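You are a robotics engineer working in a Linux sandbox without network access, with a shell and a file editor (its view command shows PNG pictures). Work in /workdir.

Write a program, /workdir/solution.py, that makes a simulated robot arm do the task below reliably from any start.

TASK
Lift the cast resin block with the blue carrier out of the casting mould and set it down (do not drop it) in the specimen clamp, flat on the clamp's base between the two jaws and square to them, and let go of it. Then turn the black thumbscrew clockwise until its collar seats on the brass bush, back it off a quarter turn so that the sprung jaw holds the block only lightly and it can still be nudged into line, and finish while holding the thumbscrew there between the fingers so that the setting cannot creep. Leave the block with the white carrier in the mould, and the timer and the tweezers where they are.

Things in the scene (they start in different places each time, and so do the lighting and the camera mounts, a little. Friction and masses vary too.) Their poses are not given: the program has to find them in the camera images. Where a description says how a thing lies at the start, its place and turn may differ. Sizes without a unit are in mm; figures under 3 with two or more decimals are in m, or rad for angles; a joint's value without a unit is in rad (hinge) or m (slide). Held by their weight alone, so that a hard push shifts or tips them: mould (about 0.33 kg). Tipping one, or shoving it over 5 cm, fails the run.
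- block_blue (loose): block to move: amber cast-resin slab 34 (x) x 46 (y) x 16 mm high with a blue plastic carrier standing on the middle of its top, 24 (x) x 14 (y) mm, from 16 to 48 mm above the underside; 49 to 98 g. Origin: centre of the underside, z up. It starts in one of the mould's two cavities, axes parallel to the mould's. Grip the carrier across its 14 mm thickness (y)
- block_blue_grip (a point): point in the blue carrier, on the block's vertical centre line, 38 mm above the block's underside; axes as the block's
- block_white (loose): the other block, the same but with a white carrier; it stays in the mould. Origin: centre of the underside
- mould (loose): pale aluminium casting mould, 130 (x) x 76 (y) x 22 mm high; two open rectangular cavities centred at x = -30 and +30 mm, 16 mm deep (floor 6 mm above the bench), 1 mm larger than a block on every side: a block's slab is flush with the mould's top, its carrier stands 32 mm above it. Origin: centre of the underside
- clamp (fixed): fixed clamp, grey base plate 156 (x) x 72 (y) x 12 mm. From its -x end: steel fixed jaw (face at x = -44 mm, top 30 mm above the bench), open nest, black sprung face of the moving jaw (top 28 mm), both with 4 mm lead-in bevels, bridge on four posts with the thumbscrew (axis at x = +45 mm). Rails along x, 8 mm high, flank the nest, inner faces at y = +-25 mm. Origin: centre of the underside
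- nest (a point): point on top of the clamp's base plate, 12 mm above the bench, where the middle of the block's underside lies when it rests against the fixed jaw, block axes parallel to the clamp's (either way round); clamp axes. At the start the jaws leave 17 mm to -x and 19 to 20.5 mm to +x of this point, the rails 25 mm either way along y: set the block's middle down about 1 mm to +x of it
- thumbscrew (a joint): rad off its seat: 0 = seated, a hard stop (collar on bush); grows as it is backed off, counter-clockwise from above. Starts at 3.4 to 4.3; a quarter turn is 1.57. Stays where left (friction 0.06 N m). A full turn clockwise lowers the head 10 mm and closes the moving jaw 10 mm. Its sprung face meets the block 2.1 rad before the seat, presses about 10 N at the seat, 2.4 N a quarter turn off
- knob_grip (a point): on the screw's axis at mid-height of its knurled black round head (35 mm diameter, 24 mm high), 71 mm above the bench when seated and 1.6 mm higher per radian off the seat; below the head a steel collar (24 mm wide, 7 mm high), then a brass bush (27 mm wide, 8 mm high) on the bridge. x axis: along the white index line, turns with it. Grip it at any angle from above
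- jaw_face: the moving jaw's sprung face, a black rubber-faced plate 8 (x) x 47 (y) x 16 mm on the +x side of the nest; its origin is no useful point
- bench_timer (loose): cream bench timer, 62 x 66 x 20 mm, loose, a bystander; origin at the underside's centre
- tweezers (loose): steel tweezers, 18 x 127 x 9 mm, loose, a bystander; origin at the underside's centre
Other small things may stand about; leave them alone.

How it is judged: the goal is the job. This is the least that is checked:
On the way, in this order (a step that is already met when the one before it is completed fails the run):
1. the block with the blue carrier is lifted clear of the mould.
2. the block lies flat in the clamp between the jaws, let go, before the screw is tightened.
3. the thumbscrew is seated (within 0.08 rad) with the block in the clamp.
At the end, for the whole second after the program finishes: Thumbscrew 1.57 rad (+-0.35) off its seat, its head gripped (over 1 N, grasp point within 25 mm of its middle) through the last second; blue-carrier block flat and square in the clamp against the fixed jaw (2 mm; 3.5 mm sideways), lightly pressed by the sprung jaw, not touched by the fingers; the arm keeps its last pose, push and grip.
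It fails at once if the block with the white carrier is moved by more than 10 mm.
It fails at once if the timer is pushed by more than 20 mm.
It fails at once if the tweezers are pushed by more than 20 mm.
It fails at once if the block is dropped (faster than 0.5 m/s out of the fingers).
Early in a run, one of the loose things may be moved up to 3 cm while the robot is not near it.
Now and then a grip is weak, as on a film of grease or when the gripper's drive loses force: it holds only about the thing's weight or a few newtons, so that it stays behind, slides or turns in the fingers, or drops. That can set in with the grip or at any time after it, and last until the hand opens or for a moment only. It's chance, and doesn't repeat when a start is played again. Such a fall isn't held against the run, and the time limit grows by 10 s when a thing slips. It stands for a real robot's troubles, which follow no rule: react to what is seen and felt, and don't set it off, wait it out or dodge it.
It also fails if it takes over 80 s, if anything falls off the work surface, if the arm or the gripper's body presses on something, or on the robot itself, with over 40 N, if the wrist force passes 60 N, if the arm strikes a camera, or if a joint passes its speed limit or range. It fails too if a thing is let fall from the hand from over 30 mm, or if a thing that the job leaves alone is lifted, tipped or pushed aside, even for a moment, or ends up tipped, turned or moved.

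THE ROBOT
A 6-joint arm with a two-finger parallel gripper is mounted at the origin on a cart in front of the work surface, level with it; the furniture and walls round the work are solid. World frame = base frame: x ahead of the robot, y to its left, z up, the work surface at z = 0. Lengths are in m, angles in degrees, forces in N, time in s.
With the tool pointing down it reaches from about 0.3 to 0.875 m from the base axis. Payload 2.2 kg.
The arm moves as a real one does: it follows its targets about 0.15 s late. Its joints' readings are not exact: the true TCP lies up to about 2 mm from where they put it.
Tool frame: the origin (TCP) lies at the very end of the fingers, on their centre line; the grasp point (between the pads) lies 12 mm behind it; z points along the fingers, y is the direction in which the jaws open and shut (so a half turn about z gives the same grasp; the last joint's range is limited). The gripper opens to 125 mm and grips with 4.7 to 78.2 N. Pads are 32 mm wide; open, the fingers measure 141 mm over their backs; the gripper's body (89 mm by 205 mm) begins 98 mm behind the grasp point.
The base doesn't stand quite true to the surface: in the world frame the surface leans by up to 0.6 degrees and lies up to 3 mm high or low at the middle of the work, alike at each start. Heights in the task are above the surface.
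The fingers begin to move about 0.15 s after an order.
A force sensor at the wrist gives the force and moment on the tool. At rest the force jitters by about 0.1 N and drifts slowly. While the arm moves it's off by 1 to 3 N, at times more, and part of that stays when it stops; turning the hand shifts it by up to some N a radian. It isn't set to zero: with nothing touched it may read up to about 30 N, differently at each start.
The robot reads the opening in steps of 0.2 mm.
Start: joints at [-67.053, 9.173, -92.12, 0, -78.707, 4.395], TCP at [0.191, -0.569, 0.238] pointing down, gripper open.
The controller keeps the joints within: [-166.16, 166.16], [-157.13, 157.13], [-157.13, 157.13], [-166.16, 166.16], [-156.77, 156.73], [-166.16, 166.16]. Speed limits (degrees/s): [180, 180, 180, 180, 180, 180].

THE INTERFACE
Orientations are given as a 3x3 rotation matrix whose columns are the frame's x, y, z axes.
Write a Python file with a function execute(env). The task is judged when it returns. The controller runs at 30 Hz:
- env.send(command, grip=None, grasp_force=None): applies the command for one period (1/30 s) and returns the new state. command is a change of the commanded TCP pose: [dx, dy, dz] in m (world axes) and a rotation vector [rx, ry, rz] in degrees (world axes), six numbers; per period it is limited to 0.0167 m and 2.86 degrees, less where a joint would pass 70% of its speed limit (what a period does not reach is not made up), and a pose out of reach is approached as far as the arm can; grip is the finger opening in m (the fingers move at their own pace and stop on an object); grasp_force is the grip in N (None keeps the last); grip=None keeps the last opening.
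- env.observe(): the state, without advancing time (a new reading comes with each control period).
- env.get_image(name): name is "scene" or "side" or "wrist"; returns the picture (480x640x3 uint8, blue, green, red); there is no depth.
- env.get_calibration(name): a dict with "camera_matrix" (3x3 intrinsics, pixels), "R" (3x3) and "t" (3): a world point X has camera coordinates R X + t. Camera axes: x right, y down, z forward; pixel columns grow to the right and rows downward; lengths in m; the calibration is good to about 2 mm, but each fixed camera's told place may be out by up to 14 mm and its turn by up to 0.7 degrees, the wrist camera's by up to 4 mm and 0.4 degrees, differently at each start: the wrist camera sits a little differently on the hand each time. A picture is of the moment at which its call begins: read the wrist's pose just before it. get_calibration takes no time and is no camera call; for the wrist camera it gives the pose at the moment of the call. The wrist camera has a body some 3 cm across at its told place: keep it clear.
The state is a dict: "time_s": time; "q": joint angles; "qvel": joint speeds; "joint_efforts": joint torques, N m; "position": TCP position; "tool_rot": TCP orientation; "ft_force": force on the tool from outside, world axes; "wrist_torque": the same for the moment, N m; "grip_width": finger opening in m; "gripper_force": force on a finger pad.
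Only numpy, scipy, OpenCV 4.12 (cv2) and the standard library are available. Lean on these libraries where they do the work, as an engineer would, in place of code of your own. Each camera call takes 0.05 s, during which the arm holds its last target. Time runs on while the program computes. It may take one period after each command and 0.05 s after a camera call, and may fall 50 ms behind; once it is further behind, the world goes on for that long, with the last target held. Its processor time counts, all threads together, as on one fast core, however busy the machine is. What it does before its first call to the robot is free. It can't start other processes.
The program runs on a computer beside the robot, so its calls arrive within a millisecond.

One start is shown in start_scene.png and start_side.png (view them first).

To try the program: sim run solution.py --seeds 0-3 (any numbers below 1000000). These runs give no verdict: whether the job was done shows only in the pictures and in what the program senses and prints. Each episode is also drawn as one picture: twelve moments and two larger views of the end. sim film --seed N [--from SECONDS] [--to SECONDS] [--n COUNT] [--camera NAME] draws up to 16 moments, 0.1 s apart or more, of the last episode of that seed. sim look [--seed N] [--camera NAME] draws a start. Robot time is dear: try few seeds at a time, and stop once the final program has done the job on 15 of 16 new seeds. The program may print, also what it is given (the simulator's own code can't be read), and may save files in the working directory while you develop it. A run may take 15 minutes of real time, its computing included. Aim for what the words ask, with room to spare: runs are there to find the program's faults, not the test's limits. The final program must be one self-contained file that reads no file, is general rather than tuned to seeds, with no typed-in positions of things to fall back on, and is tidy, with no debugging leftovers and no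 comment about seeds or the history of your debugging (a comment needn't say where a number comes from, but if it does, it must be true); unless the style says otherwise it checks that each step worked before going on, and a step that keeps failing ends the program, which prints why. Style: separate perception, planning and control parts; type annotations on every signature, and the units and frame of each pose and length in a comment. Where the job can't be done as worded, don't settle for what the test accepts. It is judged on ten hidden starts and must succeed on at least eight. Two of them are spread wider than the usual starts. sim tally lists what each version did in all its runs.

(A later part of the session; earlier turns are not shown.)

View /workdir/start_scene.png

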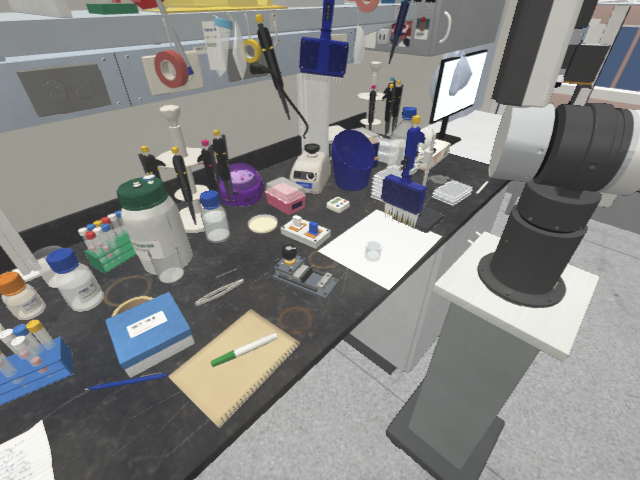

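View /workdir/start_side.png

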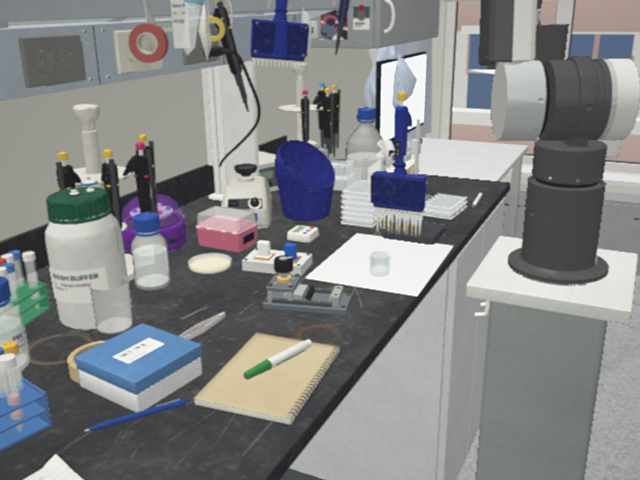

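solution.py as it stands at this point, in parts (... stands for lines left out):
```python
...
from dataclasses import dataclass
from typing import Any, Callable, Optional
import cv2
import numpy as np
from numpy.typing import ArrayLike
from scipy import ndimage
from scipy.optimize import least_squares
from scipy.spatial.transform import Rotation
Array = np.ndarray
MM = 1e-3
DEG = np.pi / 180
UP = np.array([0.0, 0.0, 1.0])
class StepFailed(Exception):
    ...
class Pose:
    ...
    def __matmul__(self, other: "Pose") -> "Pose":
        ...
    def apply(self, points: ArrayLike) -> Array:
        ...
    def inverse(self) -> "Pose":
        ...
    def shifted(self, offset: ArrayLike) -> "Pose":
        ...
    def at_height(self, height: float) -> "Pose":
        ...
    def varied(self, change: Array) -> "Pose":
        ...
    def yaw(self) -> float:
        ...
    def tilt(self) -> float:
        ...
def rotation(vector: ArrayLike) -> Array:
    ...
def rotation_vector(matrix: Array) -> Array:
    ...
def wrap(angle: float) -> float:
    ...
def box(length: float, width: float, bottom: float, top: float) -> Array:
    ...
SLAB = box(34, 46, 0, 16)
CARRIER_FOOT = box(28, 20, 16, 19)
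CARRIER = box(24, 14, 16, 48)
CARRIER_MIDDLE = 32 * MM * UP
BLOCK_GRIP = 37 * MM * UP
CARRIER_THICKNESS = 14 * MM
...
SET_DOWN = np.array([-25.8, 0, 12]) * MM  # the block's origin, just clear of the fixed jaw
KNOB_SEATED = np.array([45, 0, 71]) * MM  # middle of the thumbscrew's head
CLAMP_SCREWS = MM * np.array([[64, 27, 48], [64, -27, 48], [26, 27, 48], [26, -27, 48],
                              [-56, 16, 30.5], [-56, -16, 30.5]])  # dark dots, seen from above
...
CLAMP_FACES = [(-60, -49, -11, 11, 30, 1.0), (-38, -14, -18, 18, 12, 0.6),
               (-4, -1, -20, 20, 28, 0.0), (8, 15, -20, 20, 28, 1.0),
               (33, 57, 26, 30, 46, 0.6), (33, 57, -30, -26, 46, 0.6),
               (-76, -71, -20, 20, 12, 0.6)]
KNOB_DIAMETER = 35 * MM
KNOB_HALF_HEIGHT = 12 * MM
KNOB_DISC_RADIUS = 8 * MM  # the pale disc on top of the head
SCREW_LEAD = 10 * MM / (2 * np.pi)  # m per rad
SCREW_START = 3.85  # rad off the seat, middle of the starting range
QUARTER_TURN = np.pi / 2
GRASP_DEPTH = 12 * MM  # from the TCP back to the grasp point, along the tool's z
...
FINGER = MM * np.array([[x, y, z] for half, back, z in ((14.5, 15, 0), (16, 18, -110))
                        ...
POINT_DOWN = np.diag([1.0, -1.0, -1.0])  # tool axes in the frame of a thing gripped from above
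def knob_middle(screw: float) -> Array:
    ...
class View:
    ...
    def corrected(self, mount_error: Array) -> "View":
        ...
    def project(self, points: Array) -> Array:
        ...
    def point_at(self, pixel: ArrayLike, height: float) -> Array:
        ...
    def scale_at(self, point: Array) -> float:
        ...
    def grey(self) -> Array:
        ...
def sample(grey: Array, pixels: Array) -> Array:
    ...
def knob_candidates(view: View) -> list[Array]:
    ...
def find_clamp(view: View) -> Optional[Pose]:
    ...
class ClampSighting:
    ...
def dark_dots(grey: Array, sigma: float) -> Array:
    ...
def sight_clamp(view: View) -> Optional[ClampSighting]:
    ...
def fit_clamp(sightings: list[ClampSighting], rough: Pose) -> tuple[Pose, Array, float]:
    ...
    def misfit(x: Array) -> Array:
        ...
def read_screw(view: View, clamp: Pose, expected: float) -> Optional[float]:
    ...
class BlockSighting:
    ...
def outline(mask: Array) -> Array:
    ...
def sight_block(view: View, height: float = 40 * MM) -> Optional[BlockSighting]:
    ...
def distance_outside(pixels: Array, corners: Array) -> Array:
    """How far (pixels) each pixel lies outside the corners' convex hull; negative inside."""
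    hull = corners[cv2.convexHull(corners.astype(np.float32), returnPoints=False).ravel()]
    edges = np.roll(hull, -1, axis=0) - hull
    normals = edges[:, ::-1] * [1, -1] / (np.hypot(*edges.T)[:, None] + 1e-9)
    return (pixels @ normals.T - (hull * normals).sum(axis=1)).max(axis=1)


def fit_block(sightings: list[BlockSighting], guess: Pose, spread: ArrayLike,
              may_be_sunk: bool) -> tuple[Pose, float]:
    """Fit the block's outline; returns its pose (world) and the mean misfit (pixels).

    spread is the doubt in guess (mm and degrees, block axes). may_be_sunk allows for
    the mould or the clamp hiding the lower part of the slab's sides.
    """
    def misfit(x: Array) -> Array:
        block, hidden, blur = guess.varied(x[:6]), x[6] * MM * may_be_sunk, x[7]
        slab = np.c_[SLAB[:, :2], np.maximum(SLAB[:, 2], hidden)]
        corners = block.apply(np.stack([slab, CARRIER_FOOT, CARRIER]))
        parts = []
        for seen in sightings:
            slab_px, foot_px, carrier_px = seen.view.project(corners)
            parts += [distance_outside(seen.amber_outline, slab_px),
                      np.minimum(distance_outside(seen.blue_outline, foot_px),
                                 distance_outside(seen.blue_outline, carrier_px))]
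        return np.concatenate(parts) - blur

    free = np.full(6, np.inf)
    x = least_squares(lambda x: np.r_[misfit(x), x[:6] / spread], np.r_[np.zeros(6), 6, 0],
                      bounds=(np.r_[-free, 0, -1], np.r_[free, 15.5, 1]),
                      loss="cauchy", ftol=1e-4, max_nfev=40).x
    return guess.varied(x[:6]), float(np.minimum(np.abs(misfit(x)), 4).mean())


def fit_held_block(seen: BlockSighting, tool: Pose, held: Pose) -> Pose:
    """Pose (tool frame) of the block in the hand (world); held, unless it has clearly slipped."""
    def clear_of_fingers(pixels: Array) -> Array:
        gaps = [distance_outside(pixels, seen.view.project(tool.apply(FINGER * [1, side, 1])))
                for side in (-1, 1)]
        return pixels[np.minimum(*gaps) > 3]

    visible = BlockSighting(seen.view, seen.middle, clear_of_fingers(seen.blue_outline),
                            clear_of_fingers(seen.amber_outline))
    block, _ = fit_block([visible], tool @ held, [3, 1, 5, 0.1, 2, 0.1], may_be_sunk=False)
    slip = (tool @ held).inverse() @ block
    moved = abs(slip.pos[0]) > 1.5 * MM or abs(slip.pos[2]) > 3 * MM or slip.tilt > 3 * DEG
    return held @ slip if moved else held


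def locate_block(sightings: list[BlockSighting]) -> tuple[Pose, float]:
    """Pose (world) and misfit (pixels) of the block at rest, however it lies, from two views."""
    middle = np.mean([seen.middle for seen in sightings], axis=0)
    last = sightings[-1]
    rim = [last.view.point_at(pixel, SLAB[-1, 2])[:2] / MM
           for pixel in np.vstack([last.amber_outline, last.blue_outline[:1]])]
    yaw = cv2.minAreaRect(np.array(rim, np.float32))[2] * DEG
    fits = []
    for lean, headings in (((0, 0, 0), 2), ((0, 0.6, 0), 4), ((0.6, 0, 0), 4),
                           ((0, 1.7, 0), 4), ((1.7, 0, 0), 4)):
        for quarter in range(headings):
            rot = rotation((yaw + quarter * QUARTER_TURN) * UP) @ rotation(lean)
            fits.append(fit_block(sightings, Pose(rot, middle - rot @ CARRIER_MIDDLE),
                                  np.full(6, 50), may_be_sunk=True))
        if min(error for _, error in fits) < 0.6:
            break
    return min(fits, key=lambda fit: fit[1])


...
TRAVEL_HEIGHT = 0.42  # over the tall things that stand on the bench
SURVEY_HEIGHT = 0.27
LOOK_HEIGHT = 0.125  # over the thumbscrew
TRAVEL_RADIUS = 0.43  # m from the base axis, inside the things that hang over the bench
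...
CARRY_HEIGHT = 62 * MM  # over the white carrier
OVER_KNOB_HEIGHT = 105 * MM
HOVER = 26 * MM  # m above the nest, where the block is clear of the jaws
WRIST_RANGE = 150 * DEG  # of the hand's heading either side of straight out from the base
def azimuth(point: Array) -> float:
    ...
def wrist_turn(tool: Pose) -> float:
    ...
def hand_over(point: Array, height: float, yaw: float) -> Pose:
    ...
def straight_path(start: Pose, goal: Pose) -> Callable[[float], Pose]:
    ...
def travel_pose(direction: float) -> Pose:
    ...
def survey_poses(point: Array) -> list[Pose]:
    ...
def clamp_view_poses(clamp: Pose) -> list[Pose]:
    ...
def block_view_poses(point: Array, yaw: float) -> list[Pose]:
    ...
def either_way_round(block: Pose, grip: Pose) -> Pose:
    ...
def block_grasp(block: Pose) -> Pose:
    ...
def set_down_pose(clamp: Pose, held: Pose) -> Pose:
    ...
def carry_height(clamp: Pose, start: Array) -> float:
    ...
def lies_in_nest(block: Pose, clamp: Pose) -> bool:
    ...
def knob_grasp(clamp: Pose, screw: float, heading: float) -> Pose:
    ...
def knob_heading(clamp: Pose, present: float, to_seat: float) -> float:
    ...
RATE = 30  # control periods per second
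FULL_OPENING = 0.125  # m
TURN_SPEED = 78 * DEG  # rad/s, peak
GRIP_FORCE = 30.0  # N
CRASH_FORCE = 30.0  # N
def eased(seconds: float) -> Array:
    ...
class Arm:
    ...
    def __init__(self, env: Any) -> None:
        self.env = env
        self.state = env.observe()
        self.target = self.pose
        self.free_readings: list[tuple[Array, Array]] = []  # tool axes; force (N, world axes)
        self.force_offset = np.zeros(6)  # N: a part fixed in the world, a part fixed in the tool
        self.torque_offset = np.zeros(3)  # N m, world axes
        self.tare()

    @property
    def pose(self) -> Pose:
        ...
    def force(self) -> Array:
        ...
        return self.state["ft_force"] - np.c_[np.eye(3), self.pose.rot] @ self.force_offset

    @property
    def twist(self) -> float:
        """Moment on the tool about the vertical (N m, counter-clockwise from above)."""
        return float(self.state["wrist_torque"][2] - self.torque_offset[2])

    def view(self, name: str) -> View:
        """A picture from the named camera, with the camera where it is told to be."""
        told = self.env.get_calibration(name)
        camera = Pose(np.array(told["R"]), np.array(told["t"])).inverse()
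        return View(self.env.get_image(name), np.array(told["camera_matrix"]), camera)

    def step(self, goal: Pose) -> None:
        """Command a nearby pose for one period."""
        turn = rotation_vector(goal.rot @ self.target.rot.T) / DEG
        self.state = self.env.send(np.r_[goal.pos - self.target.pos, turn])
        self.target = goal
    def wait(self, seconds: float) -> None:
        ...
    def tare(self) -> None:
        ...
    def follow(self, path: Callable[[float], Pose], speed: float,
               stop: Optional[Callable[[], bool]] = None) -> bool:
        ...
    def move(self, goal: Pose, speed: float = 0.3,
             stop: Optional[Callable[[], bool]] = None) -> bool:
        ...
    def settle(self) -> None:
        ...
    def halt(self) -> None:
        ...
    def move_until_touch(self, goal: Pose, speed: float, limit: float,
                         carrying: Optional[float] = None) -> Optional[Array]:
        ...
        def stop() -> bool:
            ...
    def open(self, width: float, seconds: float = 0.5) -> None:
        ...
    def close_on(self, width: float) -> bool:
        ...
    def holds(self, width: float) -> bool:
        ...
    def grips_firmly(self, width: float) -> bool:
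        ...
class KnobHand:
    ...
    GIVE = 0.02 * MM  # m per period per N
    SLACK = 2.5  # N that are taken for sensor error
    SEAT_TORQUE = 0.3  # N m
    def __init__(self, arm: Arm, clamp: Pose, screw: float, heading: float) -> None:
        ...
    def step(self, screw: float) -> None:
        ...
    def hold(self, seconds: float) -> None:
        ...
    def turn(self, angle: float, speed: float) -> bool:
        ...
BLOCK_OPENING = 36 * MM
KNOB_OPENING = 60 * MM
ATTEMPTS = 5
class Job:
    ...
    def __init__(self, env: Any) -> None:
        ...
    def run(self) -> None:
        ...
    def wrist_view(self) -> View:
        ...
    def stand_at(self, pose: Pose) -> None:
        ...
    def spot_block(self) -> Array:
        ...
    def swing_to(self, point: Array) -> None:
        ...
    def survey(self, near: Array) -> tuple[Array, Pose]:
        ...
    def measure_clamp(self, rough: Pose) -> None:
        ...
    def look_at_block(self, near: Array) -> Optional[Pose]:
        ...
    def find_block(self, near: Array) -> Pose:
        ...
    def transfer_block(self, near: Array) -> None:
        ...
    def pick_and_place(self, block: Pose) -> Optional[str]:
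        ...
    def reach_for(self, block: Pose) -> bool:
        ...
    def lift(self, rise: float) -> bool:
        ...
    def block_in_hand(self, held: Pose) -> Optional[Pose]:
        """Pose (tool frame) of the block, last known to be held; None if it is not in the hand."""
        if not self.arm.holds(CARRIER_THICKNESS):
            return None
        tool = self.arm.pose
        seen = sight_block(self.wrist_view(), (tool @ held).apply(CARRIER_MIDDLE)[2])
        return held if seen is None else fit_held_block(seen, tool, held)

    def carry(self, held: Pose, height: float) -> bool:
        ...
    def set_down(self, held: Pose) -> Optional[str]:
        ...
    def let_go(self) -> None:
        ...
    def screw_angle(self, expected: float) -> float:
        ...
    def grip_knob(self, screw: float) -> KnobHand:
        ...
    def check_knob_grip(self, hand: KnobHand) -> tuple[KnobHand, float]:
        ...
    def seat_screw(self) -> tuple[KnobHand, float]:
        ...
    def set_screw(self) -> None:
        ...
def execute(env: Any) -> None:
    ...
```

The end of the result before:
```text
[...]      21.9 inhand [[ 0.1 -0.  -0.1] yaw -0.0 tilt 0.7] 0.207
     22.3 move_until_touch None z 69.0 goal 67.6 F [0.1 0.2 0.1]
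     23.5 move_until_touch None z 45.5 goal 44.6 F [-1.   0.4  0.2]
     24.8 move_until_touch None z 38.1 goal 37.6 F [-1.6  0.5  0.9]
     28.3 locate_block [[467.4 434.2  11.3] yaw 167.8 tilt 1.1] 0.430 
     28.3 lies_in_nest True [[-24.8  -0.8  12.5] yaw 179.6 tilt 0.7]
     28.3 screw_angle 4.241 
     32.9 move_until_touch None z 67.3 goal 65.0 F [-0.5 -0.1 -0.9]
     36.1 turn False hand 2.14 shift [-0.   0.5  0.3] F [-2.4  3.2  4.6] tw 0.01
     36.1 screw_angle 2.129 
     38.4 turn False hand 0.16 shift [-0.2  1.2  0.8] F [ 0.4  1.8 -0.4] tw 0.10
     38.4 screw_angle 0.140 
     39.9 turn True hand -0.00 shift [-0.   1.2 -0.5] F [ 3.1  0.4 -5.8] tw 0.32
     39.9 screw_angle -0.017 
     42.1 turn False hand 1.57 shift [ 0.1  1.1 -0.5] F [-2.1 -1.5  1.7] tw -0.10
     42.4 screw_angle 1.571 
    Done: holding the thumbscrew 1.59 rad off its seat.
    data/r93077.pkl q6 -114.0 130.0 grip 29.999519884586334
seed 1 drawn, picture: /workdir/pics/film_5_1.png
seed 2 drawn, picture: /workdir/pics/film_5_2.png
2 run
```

```bash
cd /workdir; cat > dev/t2.py <<'E'
import sys,pickle,time;sys.path.insert(0,'.')
from solution import *
mk=lambda c,im:View(im,c['camera_matrix'],Pose(c['R'],c['t']).inverse())
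rows=[]
for f in sys.argv[1:]:
    sh,log=pickle.load(open(f,'rb'));r=[]
    for s,c,im in sh:
        if abs(s['grip_width']-.014)<.003:
            b=sight_block(mk(c,im),s['position'][2]+.007)
            o=cv2.resize(im[225:375,255:395],None,fx=4,fy=4,interpolation=cv2.INTER_CUBIC)
            for P,col in((b.blue_outline,(0,255,0)),(b.amber_outline,(0,0,255))):
                for p in P: cv2.circle(o,(int((p[0]-255)*4+2),int((p[1]-225)*4+2)),1,col,-1)
            r.append(o)
    rows.append(np.hstack((r+[o*0]*3)[:3]))
cv2.imwrite('pics/m.png',np.vstack(rows))
E
python3 dev/t2.py data/r03186.pkl data/r93077.pkl
```

View /workdir/pics/m.png

View /workdir/pics/film_5_2.png

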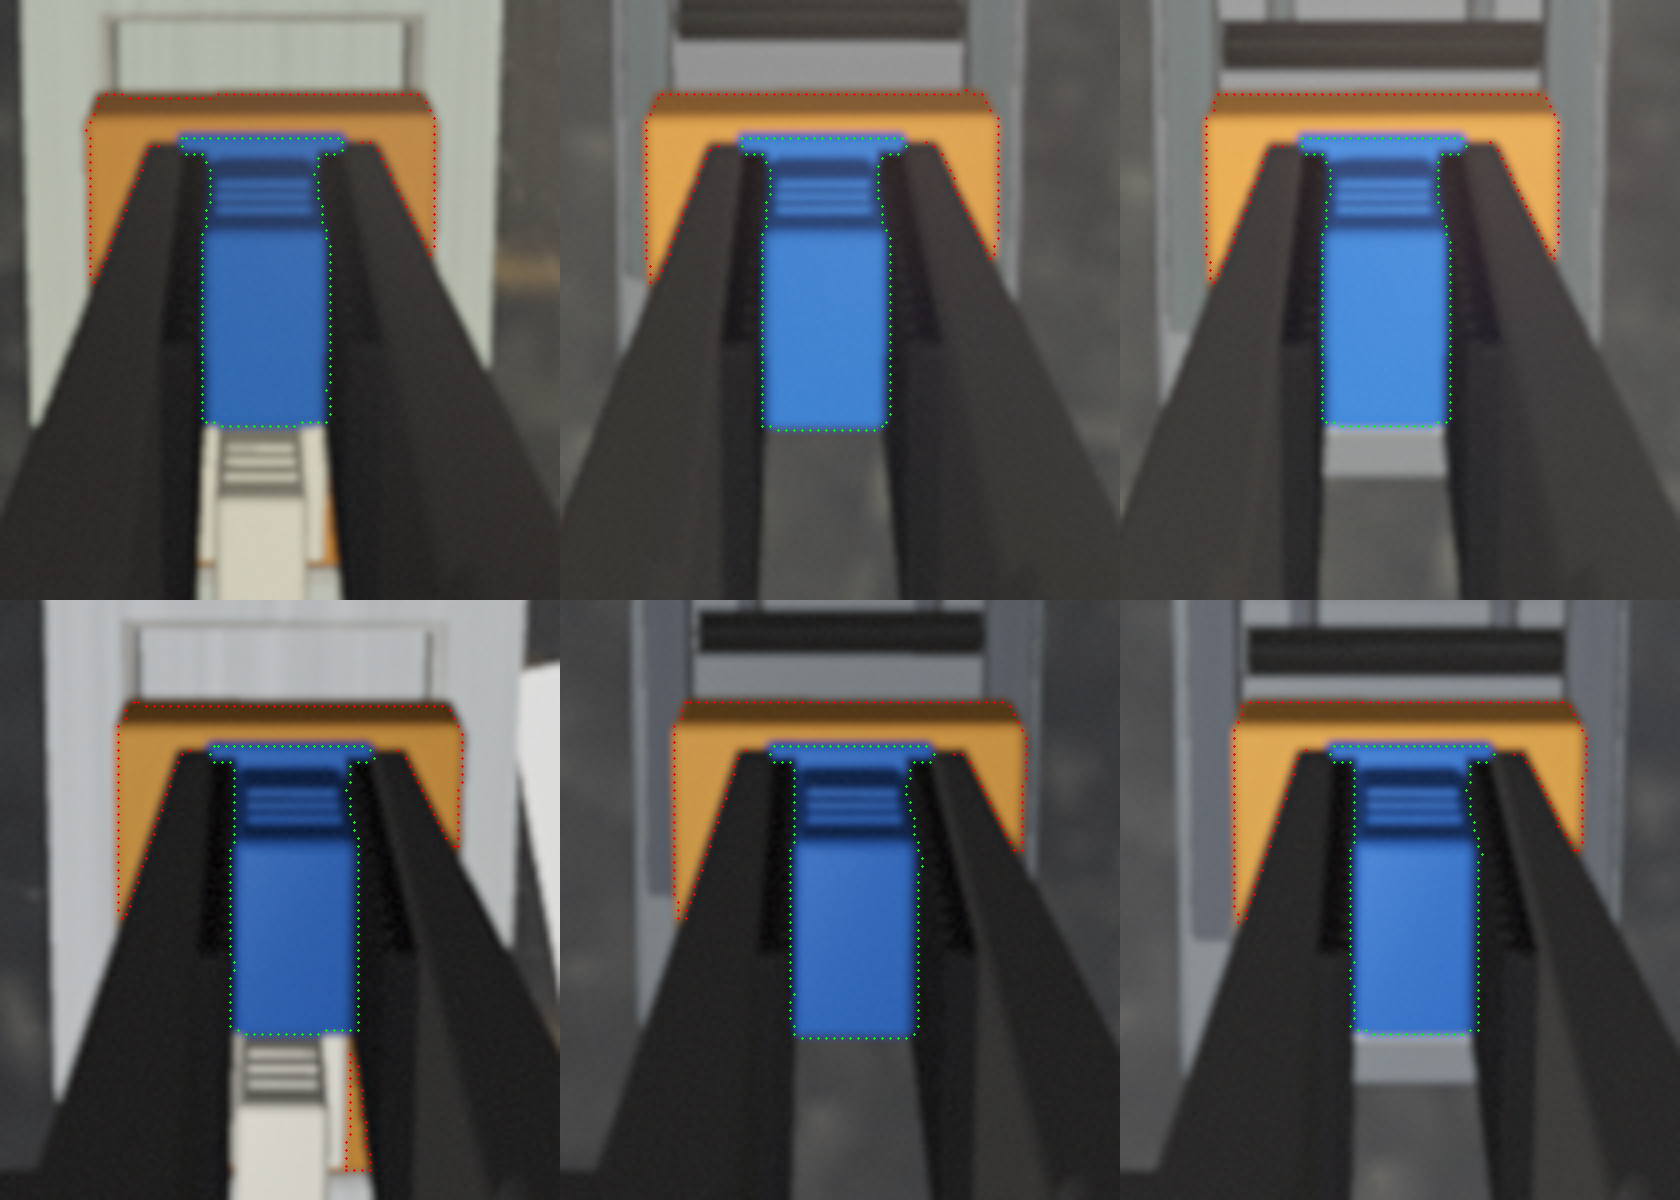

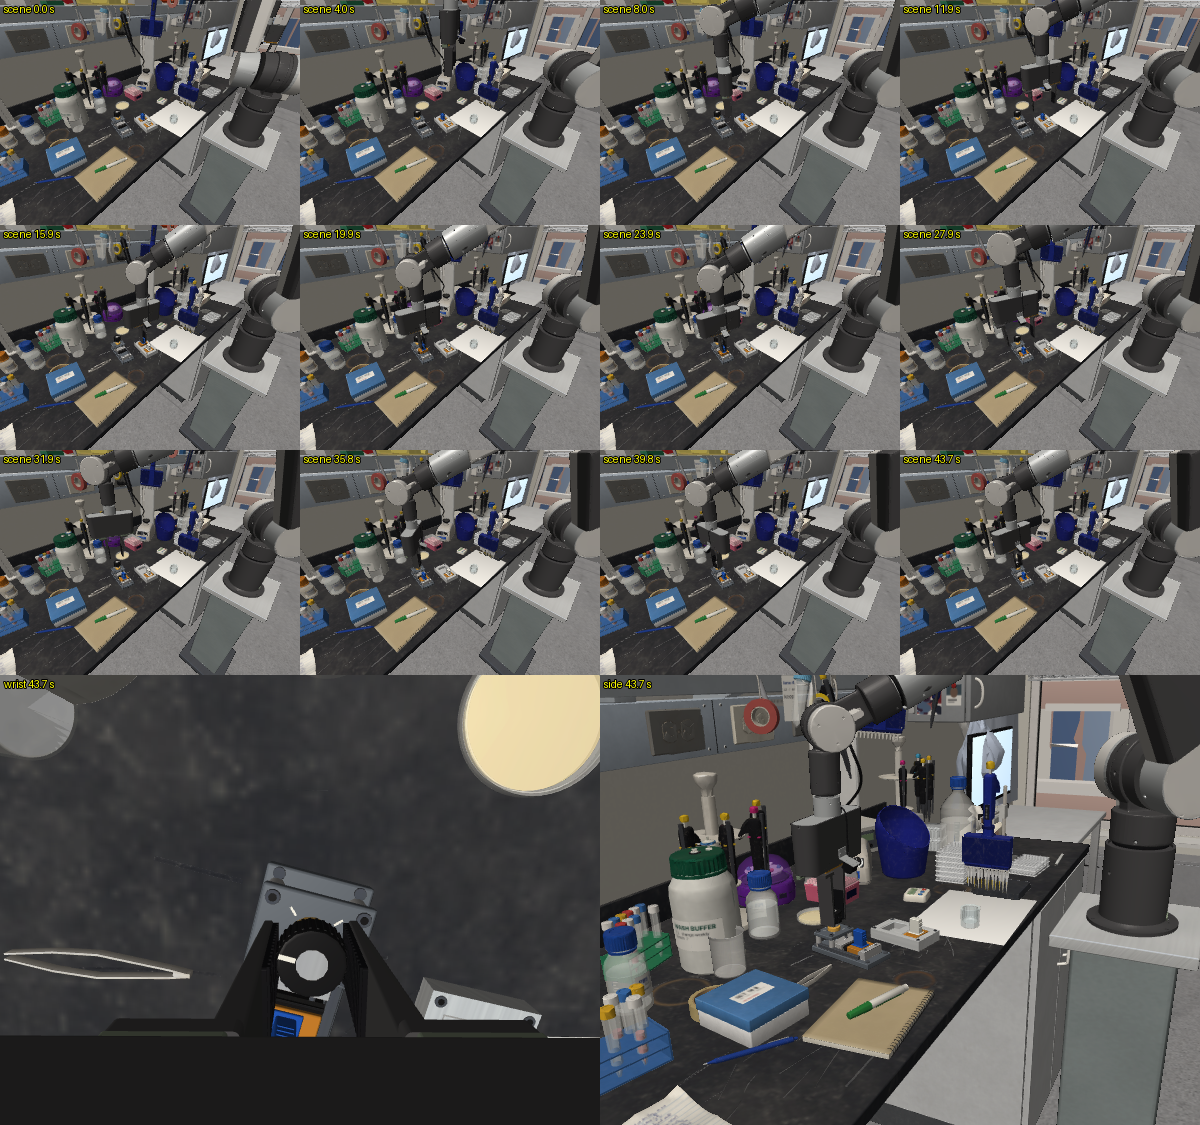

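```bash
cd /workdir; python3 - <<'E'
s=open('solution.py').read()
a=s.index("def fit_block(");b=s.index("def locate_block(")
s=s[:a]+'''def fit_block(sightings: list[BlockSighting], guess: Pose, spread: ArrayLike,
              may_be_sunk: bool) -> tuple[Pose, float]:
    """Fit the block's outline; returns its pose (world) and the mean misfit (pixels).

    spread says how freely the fit may leave guess (mm and degrees, block axes, about the grip
    point). may_be_sunk allows for the mould or the clamp hiding the lower part of the slab.
    """
    pivot = Pose(np.eye(3), BLOCK_GRIP)
    inset = 0.4  # pixels by which a mask's outline lies inside the true edge

    def posed(x: Array) -> Pose:
        return (guess @ pivot).varied(x[:6]) @ pivot.inverse()

    def misfit(x: Array) -> Array:
        slab = np.c_[SLAB[:, :2], np.maximum(SLAB[:, 2], x[6] * MM * may_be_sunk)]
        corners = posed(x).apply(np.stack([slab, CARRIER_FOOT, CARRIER]))
        parts = []
        for seen in sightings:
            slab_px, foot_px, carrier_px = seen.view.project(corners)
            parts += [distance_outside(seen.amber_outline, slab_px),
                      np.minimum(distance_outside(seen.blue_outline, foot_px),
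                                 distance_outside(seen.blue_outline, carrier_px))]
        return np.concatenate(parts) + inset

    free = np.full(6, np.inf)
    x = least_squares(lambda x: np.r_[misfit(x), x[:6] / spread], np.r_[np.zeros(6), 6],
                      bounds=(np.r_[-free, 0], np.r_[free, 15.5]),
                      loss="cauchy", ftol=1e-4, max_nfev=40).x
    return posed(x), float(np.minimum(np.abs(misfit(x)), 4).mean())


def fit_held_block(seen: BlockSighting, tool: Pose, held: Pose) -> Pose:
    """Pose (tool frame) of the block in the hand (world): held, unless it has slid or swung."""
    def clear_of_fingers(pixels: Array) -> Array:
        gaps = [distance_outside(pixels, seen.view.project(tool.apply(FINGER * [1, side, 1])))
                for side in (-1, 1)]
        return pixels[np.minimum(*gaps) > 3]

    expected = tool @ held
    own_slab = distance_outside(seen.amber_outline, seen.view.project(expected.apply(SLAB))) < 12
    visible = BlockSighting(seen.view, seen.middle, clear_of_fingers(seen.blue_outline),
                            clear_of_fingers(seen.amber_outline[own_slab]))
    block, _ = fit_block([visible], expected, [0.02, 1, 5, 0.02, 0.7, 0.02], may_be_sunk=False)
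    slip = expected.inverse() @ block
    if slip.tilt > 4 * DEG:
        return held @ slip
    return held @ Pose(np.eye(3), slip.pos * UP) if abs(slip.pos[2]) > 3 * MM else held


'''+s[b:]
open('solution.py','w').write(s)
E
cat > dev/t3.py <<'E'
import sys,pickle,time;sys.path.insert(0,'.')
from solution import *
import solution as S
np.set_printoptions(precision=1,suppress=True,linewidth=170)
mk=lambda c,im:View(im,c['camera_matrix'],Pose(c['R'],c['t']).inverse())
f0=S.fit_block
def fb(*a,**k):
    r=f0(*a,**k)
    if not k['may_be_sunk']: q=a[1].inverse()@r[0];print('  hand',q.pos*1e3,rotation_vector(q.rot)/DEG,round(r[1],2))
    return r
S.fit_block=fb
for foot in((28,20,16,19),(29,21,16,18.5)):
 S.CARRIER_FOOT=box(*foot);print(foot)
 for f in sys.argv[1:]:
    sh,log=pickle.load(open(f,'rb'));V=[mk(c,im) for s,c,im in sh]
    c,m,e=fit_clamp([sight_clamp(v) for v in V[2:5]],find_clamp(V[1]));V=[v.corrected(m) for v in V]
    b,e=locate_block([sight_block(v) for v in V[5:7]]);print(f,b.pos*1e3,round(b.tilt/DEG,1),round(e,2))
    b=Pose(rotation(b.yaw*UP),b.apply([0,0,.0175])-[0,0,.0175])
    g=[l[0] for l in log if l[2].get('grip')==0][0];held=Pose(g['tool_rot'],g['position']).inverse()@b
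    for i,((s,_,_),v) in enumerate(zip(sh,V)):
        if abs(s['grip_width']-.014)<.003: fit_held_block(sight_block(v,s['position'][2]+.007),Pose(s['tool_rot'],s['position']),held);j=i
    b,e=locate_block([sight_block(v) for v in V[j+1:j+3]]);b=c.inverse()@b;print('  nest',b.pos*1e3,round(b.tilt/DEG,1),round(e,2))
E
python3 dev/t3.py data/r03186.pkl data/r93077.pkl
```

```text
(28, 20, 16, 19)
data/r03186.pkl [422.  332.9   5.2] 0.6 0.46
  hand [ 2.6  0.2 -2.7] [-0.  -0.9  0. ] 0.39
  hand [1.2 0.1 3. ] [-0.  -1.8  0. ] 0.32
  hand [1.4 0.1 2.1] [-0.  -2.2 -0. ] 0.23
  nest [-25.7   0.5  12.4] 0.6 0.42
data/r93077.pkl [457.3 306.    5.4] 0.3 0.34
  hand [2.2 0.3 2.3] [ 0.  -3.4 -0. ] 0.59
  hand [ 1.7 -0.2  1.6] [-0.  -1.3 -0. ] 0.31
  hand [ 1.5 -0.1  2.5] [-0.  -2.4 -0. ] 0.29
  nest [-24.9  -0.8  12.7] 0.7 0.43
(29, 21, 16, 18.5)
data/r03186.pkl [422.2 332.9   5.5] 0.8 0.57
  hand [ 2.7  0.2 -3.1] [-0.  -0.8  0. ] 0.3
  hand [1.2 0.2 3. ] [-0.  -1.9  0. ] 0.2
  hand [1.5 0.1 2.2] [-0.  -2.3 -0. ] 0.14
  nest [-25.6   0.5  12.8] 0.6 0.55
data/r93077.pkl [457.3 306.    5.4] 0.4 0.43
  hand [ 3.3  0.  -2.7] [ 0.  -1.7 -0. ] 0.31
  hand [ 1.8 -0.1  1.3] [-0.  -1.2 -0. ] 0.2
  hand [ 1.9 -0.2  1.2] [-0.  -1.9 -0. ] 0.14
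  nest [-24.8  -0.8  12.8] 0.8 0.45
```

```bash
cd /workdir; python3 - <<'E'
s=open('solution.py').read()
def rep(a,b):
    global s
    assert s.count(a)==1,a
    s=s.replace(a,b)
rep('''    free = np.full(6, np.inf)
    x = least_squares(lambda x: np.r_[misfit(x), x[:6] / spread], np.r_[np.zeros(6), 6],
                      bounds=(np.r_[-free, 0], np.r_[free, 15.5]),
                      loss="cauchy", ftol=1e-4, max_nfev=40).x
''','''    def loss(squares: Array) -> Array:
        """Quadratic in the six pose terms, Cauchy in the outline's; with two derivatives."""
        rho = np.array([np.log1p(squares), 1 / (1 + squares), np.zeros_like(squares)])
        rho[0, :6], rho[1, :6] = squares[:6], 1
        return rho

    free = np.full(6, np.inf)
    x = least_squares(lambda x: np.r_[x[:6] / spread, misfit(x)], np.r_[np.zeros(6), 6],
                      bounds=(np.r_[-free, 0], np.r_[free, 15.5]),
                      loss=loss, ftol=1e-4, max_nfev=40).x
''')
rep('''        tool = self.arm.pose
        seen = sight_block(self.wrist_view(), (tool @ held).apply(CARRIER_MIDDLE)[2])
''','''        view = self.arm.view("wrist")
        tool = view.camera @ self.arm.camera_mount.inverse()
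        seen = sight_block(view.corrected(self.mount_error), (tool @ held).apply(CARRIER_MIDDLE)[2])
''')
rep('''        self.tare()

    @property''','''        self.tare()
        self.camera_mount = self.pose.inverse() @ self.camera("wrist")  # as told, tool frame

    @property''')
rep('''    def view(self, name: str) -> View:
        """A picture from the named camera, with the camera where it is told to be."""
        told = self.env.get_calibration(name)
        camera = Pose(np.array(told["R"]), np.array(told["t"])).inverse()
        return View(self.env.get_image(name), np.array(told["camera_matrix"]), camera)
''','''    def camera(self, name: str) -> Pose:
        """Pose (world) that the named camera is told to have."""
        told = self.env.get_calibration(name)
        return Pose(np.array(told["R"]), np.array(told["t"])).inverse()

    def view(self, name: str) -> View:
        """A picture from the named camera, with the camera where it is told to be."""
        camera = self.camera(name)
        intrinsics = np.array(self.env.get_calibration(name)["camera_matrix"])
        return View(self.env.get_image(name), intrinsics, camera)
''')
open('solution.py','w').write(s)
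t=open('dev/t3.py').read()
t=t.replace("Pose(s['tool_rot'],s['position']),held)","mk(sh[i][1],0).camera@(Pose(sh[4][0]['tool_rot'],sh[4][0]['position']).inverse()@mk(sh[4][1],0).camera).inverse(),held)")
t=t.replace("(29,21,16,18.5))","(29,20.5,16,18.5))").replace(" S.CARRIER_FOOT=box(*foot);print(foot)\n for f in sys.argv[1:]:"," S.CARRIER_FOOT=box(*foot);print(foot)\n for f,d in [(f,d) for d in (0,2) for f in sys.argv[1:]]:\n    S.SLAB=np.vstack([box(34-d,46-d,0,16)[:4],box(34,46,0,16)[4:]]);print(d,end=' ')")
open('dev/t3.py','w').write(t)
E
python3 dev/t3.py data/r03186.pkl data/r93077.pkl
python3 -c "
import pickle,numpy as np
np.set_printoptions(precision=2,suppress=True)
sh,log=pickle.load(open('data/r93077.pkl','rb'))
for s,c,_ in sh[1:]: print(round(s['time_s'],1),s['tool_rot'].T@(-c['R'].T@c['t']-s['position'])*1e3,abs(s['qvel']).max().round(2))
for s,c,k in log[::2]:
  if 38.8<s['time_s']<41 or 23.6<s['time_s']<25.4: print(round(s['time_s'],2),s['q'][5].round(1),s['position']*1e3,s['wrist_torque'],s['ft_force'])
"
```

```text
(28, 20, 16, 19)
0 data/r03186.pkl [422.  332.9   5.2] 0.6 0.46
  hand [1.5 0.3 1.9] [-0.  -2.3  0. ] 0.62
  hand [1.1 0.1 3.1] [-0.  -1.7  0. ] 0.34
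  hand [1.3 0.1 2.2] [-0.  -2.1 -0. ] 0.25
  nest [-25.7   0.5  12.4] 0.6 0.42
0 data/r93077.pkl [457.3 306.    5.4] 0.3 0.34
  hand [2.  0.3 2.6] [ 0.  -3.1 -0. ] 0.64
  hand [ 1.2 -0.1  3.5] [-0.  -1.9 -0. ] 0.39
  hand [ 1.4 -0.2  2.6] [-0.  -2.2 -0. ] 0.32
  nest [-24.9  -0.8  12.7] 0.7 0.43
2 data/r03186.pkl [422.  332.9   5.3] 0.6 0.46
  hand [0.6 0.3 1.6] [-0.  -0.9  0. ] 0.55
  hand [0.2 0.1 2.7] [-0.  -0.2  0. ] 0.15
  hand [0.4 0.1 1.9] [ 0.  -0.6 -0. ] 0.14
  nest [-25.7   0.5  12.3] 0.7 0.42
2 data/r93077.pkl [457.3 306.    5.4] 0.3 0.34
  hand [1.1 0.3 2.2] [-0.  -1.7 -0. ] 0.46
  hand [ 0.3 -0.1  3.1] [-0.  -0.4 -0. ] 0.2
  hand [ 0.5 -0.2  2.3] [-0.  -0.8 -0. ] 0.18
  nest [-24.6  -0.8  12.3] 1.1 0.47
(29, 20.5, 16, 18.5)
0 data/r03186.pkl [422.1 332.9   5.5] 0.8 0.52
  hand [1.5 0.4 2. ] [-0.  -2.4  0. ] 0.56
  hand [1.2 0.1 3.1] [-0.  -1.8  0. ] 0.22
  hand [1.4 0.1 2.3] [-0.  -2.1 -0. ] 0.15
  nest [-25.5   0.5  12.8] 0.8 0.49
0 data/r93077.pkl [457.3 306.    5.5] 0.4 0.37
  hand [2.  0.3 2.7] [ 0.  -3.1 -0. ] 0.53
  hand [ 1.2 -0.1  3.5] [-0.  -1.9 -0. ] 0.27
  hand [ 1.5 -0.1  2.7] [ 0.  -2.3 -0. ] 0.21
  nest [-24.8  -0.8  12.6] 0.8 0.43
2 data/r03186.pkl [422.1 332.9   5.5] 0.7 0.52
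  hand [0.6 0.3 1.6] [-0. -1.  0.] 0.67
  hand [0.2 0.1 2.7] [-0.  -0.3  0. ] 0.27
  hand [0.4 0.1 1.9] [-0.  -0.6 -0. ] 0.26
  nest [-25.5   0.5  12.9] 0.9 0.49
2 data/r93077.pkl [457.3 306.    5.5] 0.4 0.37
  hand [1.1 0.3 2.4] [-0.  -1.7 -0. ] 0.46
  hand [ 0.3 -0.1  3.2] [-0.  -0.4 -0. ] 0.32
  hand [ 0.5 -0.2  2.3] [-0.  -0.8 -0. ] 0.3
  nest [-24.5  -0.8  12.4] 1.2 0.46
4.6 [  70.63   -6.23 -205.83] 0.47
6.6 [  70.63   -6.24 -205.81] 0.47
8.2 [  70.63   -6.24 -205.83] 0.49
9.9 [  70.64   -6.24 -205.84] 0.52
11.2 [  70.65   -6.23 -205.84] 0.42
12.3 [  70.63   -6.25 -205.84] 0.26
16.6 [  70.63   -6.24 -205.83] 0.95
18.6 [  70.63   -6.23 -205.82] 0.17
21.9 [  70.62   -6.23 -205.84] 0.08
27.2 [  70.63   -6.25 -205.84] 0.17
28.3 [  70.62   -6.24 -205.81] 0.18
28.4 [  70.62   -6.23 -205.81] 0.38
36.1 [  70.65   -6.23 -205.86] 1.15
38.4 [  70.62   -6.23 -205.84] 1.1
39.9 [  70.65   -6.24 -205.85] 0.6
42.4 [  70.62   -6.24 -205.8 ] 0.13
23.67 60.8 [468.23 434.2   44.71] [0.16 0.17 0.01] [ -1.23  -1.15 -10.81]
23.73 60.8 [468.32 434.21  44.68] [ 0.13  0.21 -0.01] [ -1.13  -1.25 -10.63]
23.8 60.8 [468.33 434.39  44.57] [ 0.15  0.22 -0.  ] [ -1.24  -1.28 -10.34]
23.87 60.8 [468.46 434.52  44.35] [ 0.17  0.27 -0.  ] [ -1.42  -1.26 -10.38]
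23.93 60.8 [468.55 434.6   44.06] [0.2  0.33 0.  ] [ -2.03  -1.32 -10.36]
24.0 60.8 [468.59 434.65  43.65] [0.27 0.34 0.  ] [ -1.9   -1.04 -10.23]
24.07 60.8 [468.59 434.62  43.08] [0.28 0.35 0.01] [ -1.83  -0.81 -10.53]
24.13 60.8 [468.6  434.58  42.58] [0.3  0.37 0.  ] [-1.6  -0.69 -9.97]
24.2 60.8 [468.59 434.53  42.13] [ 0.3   0.36 -0.  ] [-1.85 -0.93 -9.75]
24.27 60.8 [468.62 434.52  41.71] [0.29 0.36 0.  ] [ -1.8   -0.67 -10.31]
24.33 60.8 [468.62 434.48  41.23] [0.28 0.38 0.  ] [-2.02 -0.85 -9.92]
24.4 60.8 [468.6  434.43  40.74] [0.28 0.38 0.01] [ -1.93  -0.99 -10.13]
24.47 60.8 [468.58 434.42  40.28] [0.3  0.39 0.01] [-1.85 -1.08 -9.88]
24.53 60.8 [468.58 434.4   39.82] [0.29 0.39 0.  ] [-2.02 -0.96 -9.87]
24.6 60.8 [468.62 434.42  39.4 ] [0.29 0.39 0.  ] [ -1.92  -0.88 -10.02]
24.67 60.8 [468.62 434.4   38.95] [0.28 0.4  0.01] [ -2.01  -1.16 -10.15]
24.73 60.8 [468.61 434.4   38.53] [ 0.28  0.39 -0.01] [ -1.91  -1.11 -10.48]
24.8 60.8 [468.6  434.41  38.21] [0.29 0.39 0.  ] [ -1.94  -0.64 -10.23]
24.87 60.8 [468.59 434.37  38.  ] [0.29 0.39 0.01] [ -2.09  -0.96 -10.14]
24.93 60.8 [468.61 434.39  37.95] [0.28 0.4  0.01] [ -2.06  -0.84 -10.03]
25.0 60.8 [468.8  434.39  37.97] [ 0.16  0.08 -0.01] [ -1.19  -0.52 -10.53]
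25.07 60.8 [469.73 434.46  38.2 ] [ 0.19 -0.08 -0.  ] [ -0.29  -1.21 -10.41]
25.13 60.8 [469.55 434.6   38.17] [ 0.22 -0.01  0.  ] [ -0.44  -0.79 -10.36]
25.2 60.8 [469.46 434.43  38.05] [ 0.19 -0.   -0.  ] [ -0.56  -1.06 -10.91]
25.27 60.8 [469.67 434.5   38.17] [ 0.2  -0.03 -0.  ] [ -0.12  -1.11 -10.42]
25.33 60.8 [469.5  434.57  38.13] [ 0.21  0.01 -0.  ] [ -0.66  -1.17 -10.6 ]
38.83 121.2 [535.37 421.45  58.17] [ 0.19 -0.45  0.13] [  1.17  -2.5  -12.58]
38.9 121.9 [535.36 421.45  58.14] [ 0.16 -0.49  0.14] [  0.73  -2.49 -12.1 ]
38.97 122.6 [535.34 421.43  58.1 ] [ 0.24 -0.52  0.14] [  1.11  -2.64 -12.61]
39.03 123.4 [535.36 421.45  58.09] [ 0.24 -0.56  0.13] [  1.17  -2.49 -12.81]
39.1 124.2 [535.35 421.47  58.08] [ 0.24 -0.62  0.14] [  1.6   -2.55 -13.88]
39.17 124.9 [535.37 421.44  58.04] [ 0.24 -0.68  0.14] [  1.52  -2.27 -14.68]
39.23 125.7 [535.37 421.42  58.05] [ 0.25 -0.74  0.15] [  1.99  -2.46 -14.96]
39.3 126.5 [535.39 421.45  58.05] [ 0.24 -0.81  0.15] [  1.94  -2.64 -15.65]
39.37 127.3 [535.38 421.44  58.03] [ 0.24 -0.82  0.14] [  2.36  -2.81 -15.49]
39.43 128.1 [535.39 421.46  58.  ] [ 0.23 -0.86  0.14] [  2.77  -1.99 -15.94]
39.5 128.9 [535.37 421.44  57.95] [ 0.22 -0.91  0.15] [  2.15  -2.7  -15.99]
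39.57 129.6 [535.39 421.44  57.95] [ 0.21 -0.92  0.39] [  2.18  -2.69 -16.58]
39.63 130.0 [535.4  421.46  58.01] [ 0.2  -0.91  0.54] [  2.45  -2.61 -16.41]
39.7 129.9 [535.38 421.43  57.96] [ 0.21 -0.91  0.5 ] [  2.37  -2.58 -16.3 ]
39.77 129.8 [535.37 421.46  57.95] [ 0.18 -0.93  0.41] [  2.6   -2.73 -16.36]
39.83 129.7 [535.36 421.45  57.96] [ 0.16 -0.96  0.37] [  2.63  -2.69 -16.29]
39.9 129.6 [535.36 421.47  57.94] [ 0.14 -0.97  0.34] [  2.43  -2.72 -16.19]
40.02 129.6 [535.37 421.45  57.98] [ 0.15 -0.97  0.32] [  2.5   -2.79 -15.99]
40.08 129.5 [535.38 421.49  57.98] [ 0.1  -0.91  0.28] [  2.05  -3.01 -15.29]
40.15 129.0 [535.4  421.48  57.98] [ 0.03 -0.83  0.12] [  2.09  -3.78 -14.28]
40.22 127.8 [535.36 421.48  57.95] [-0.05 -0.74 -0.02] [  1.87  -3.65 -12.94]
40.28 125.5 [535.39 421.49  58.03] [-0.11 -0.67 -0.  ] [  1.59  -3.52 -12.96]
40.35 122.4 [535.34 421.49  58.1 ] [-0.14 -0.59 -0.01] [  1.29  -3.83 -12.24]
40.42 119.0 [535.35 421.48  58.21] [-0.19 -0.51 -0.02] [  1.16  -3.84 -10.94]
40.48 115.3 [535.32 421.49  58.29] [-0.22 -0.4  -0.02] [ -0.57  -4.23 -10.62]
40.55 111.4 [535.32 421.47  58.38] [-0.28 -0.31 -0.02] [ 0.32 -3.93 -9.99]
40.62 107.6 [535.31 421.46  58.5 ] [-0.34 -0.22 -0.02] [ 1.   -4.28 -8.73]
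40.68 103.7 [535.29 421.47  58.61] [-0.39 -0.11 -0.03] [ 0.45 -3.68 -7.95]
40.75 99.8 [535.26 421.44  58.67] [-0.36 -0.1  -0.03] [-0.13 -3.86 -6.67]
40.82 95.9 [535.26 421.43  58.8 ] [-0.36 -0.07 -0.04] [-0.43 -3.89 -6.95]
40.88 92.0 [535.25 421.4   58.89] [-0.38 -0.05 -0.05] [ 0.42 -4.2  -6.89]
40.95 88.1 [535.24 421.38  58.98] [-0.38  0.01 -0.04] [-0.04 -3.87 -6.54]
```

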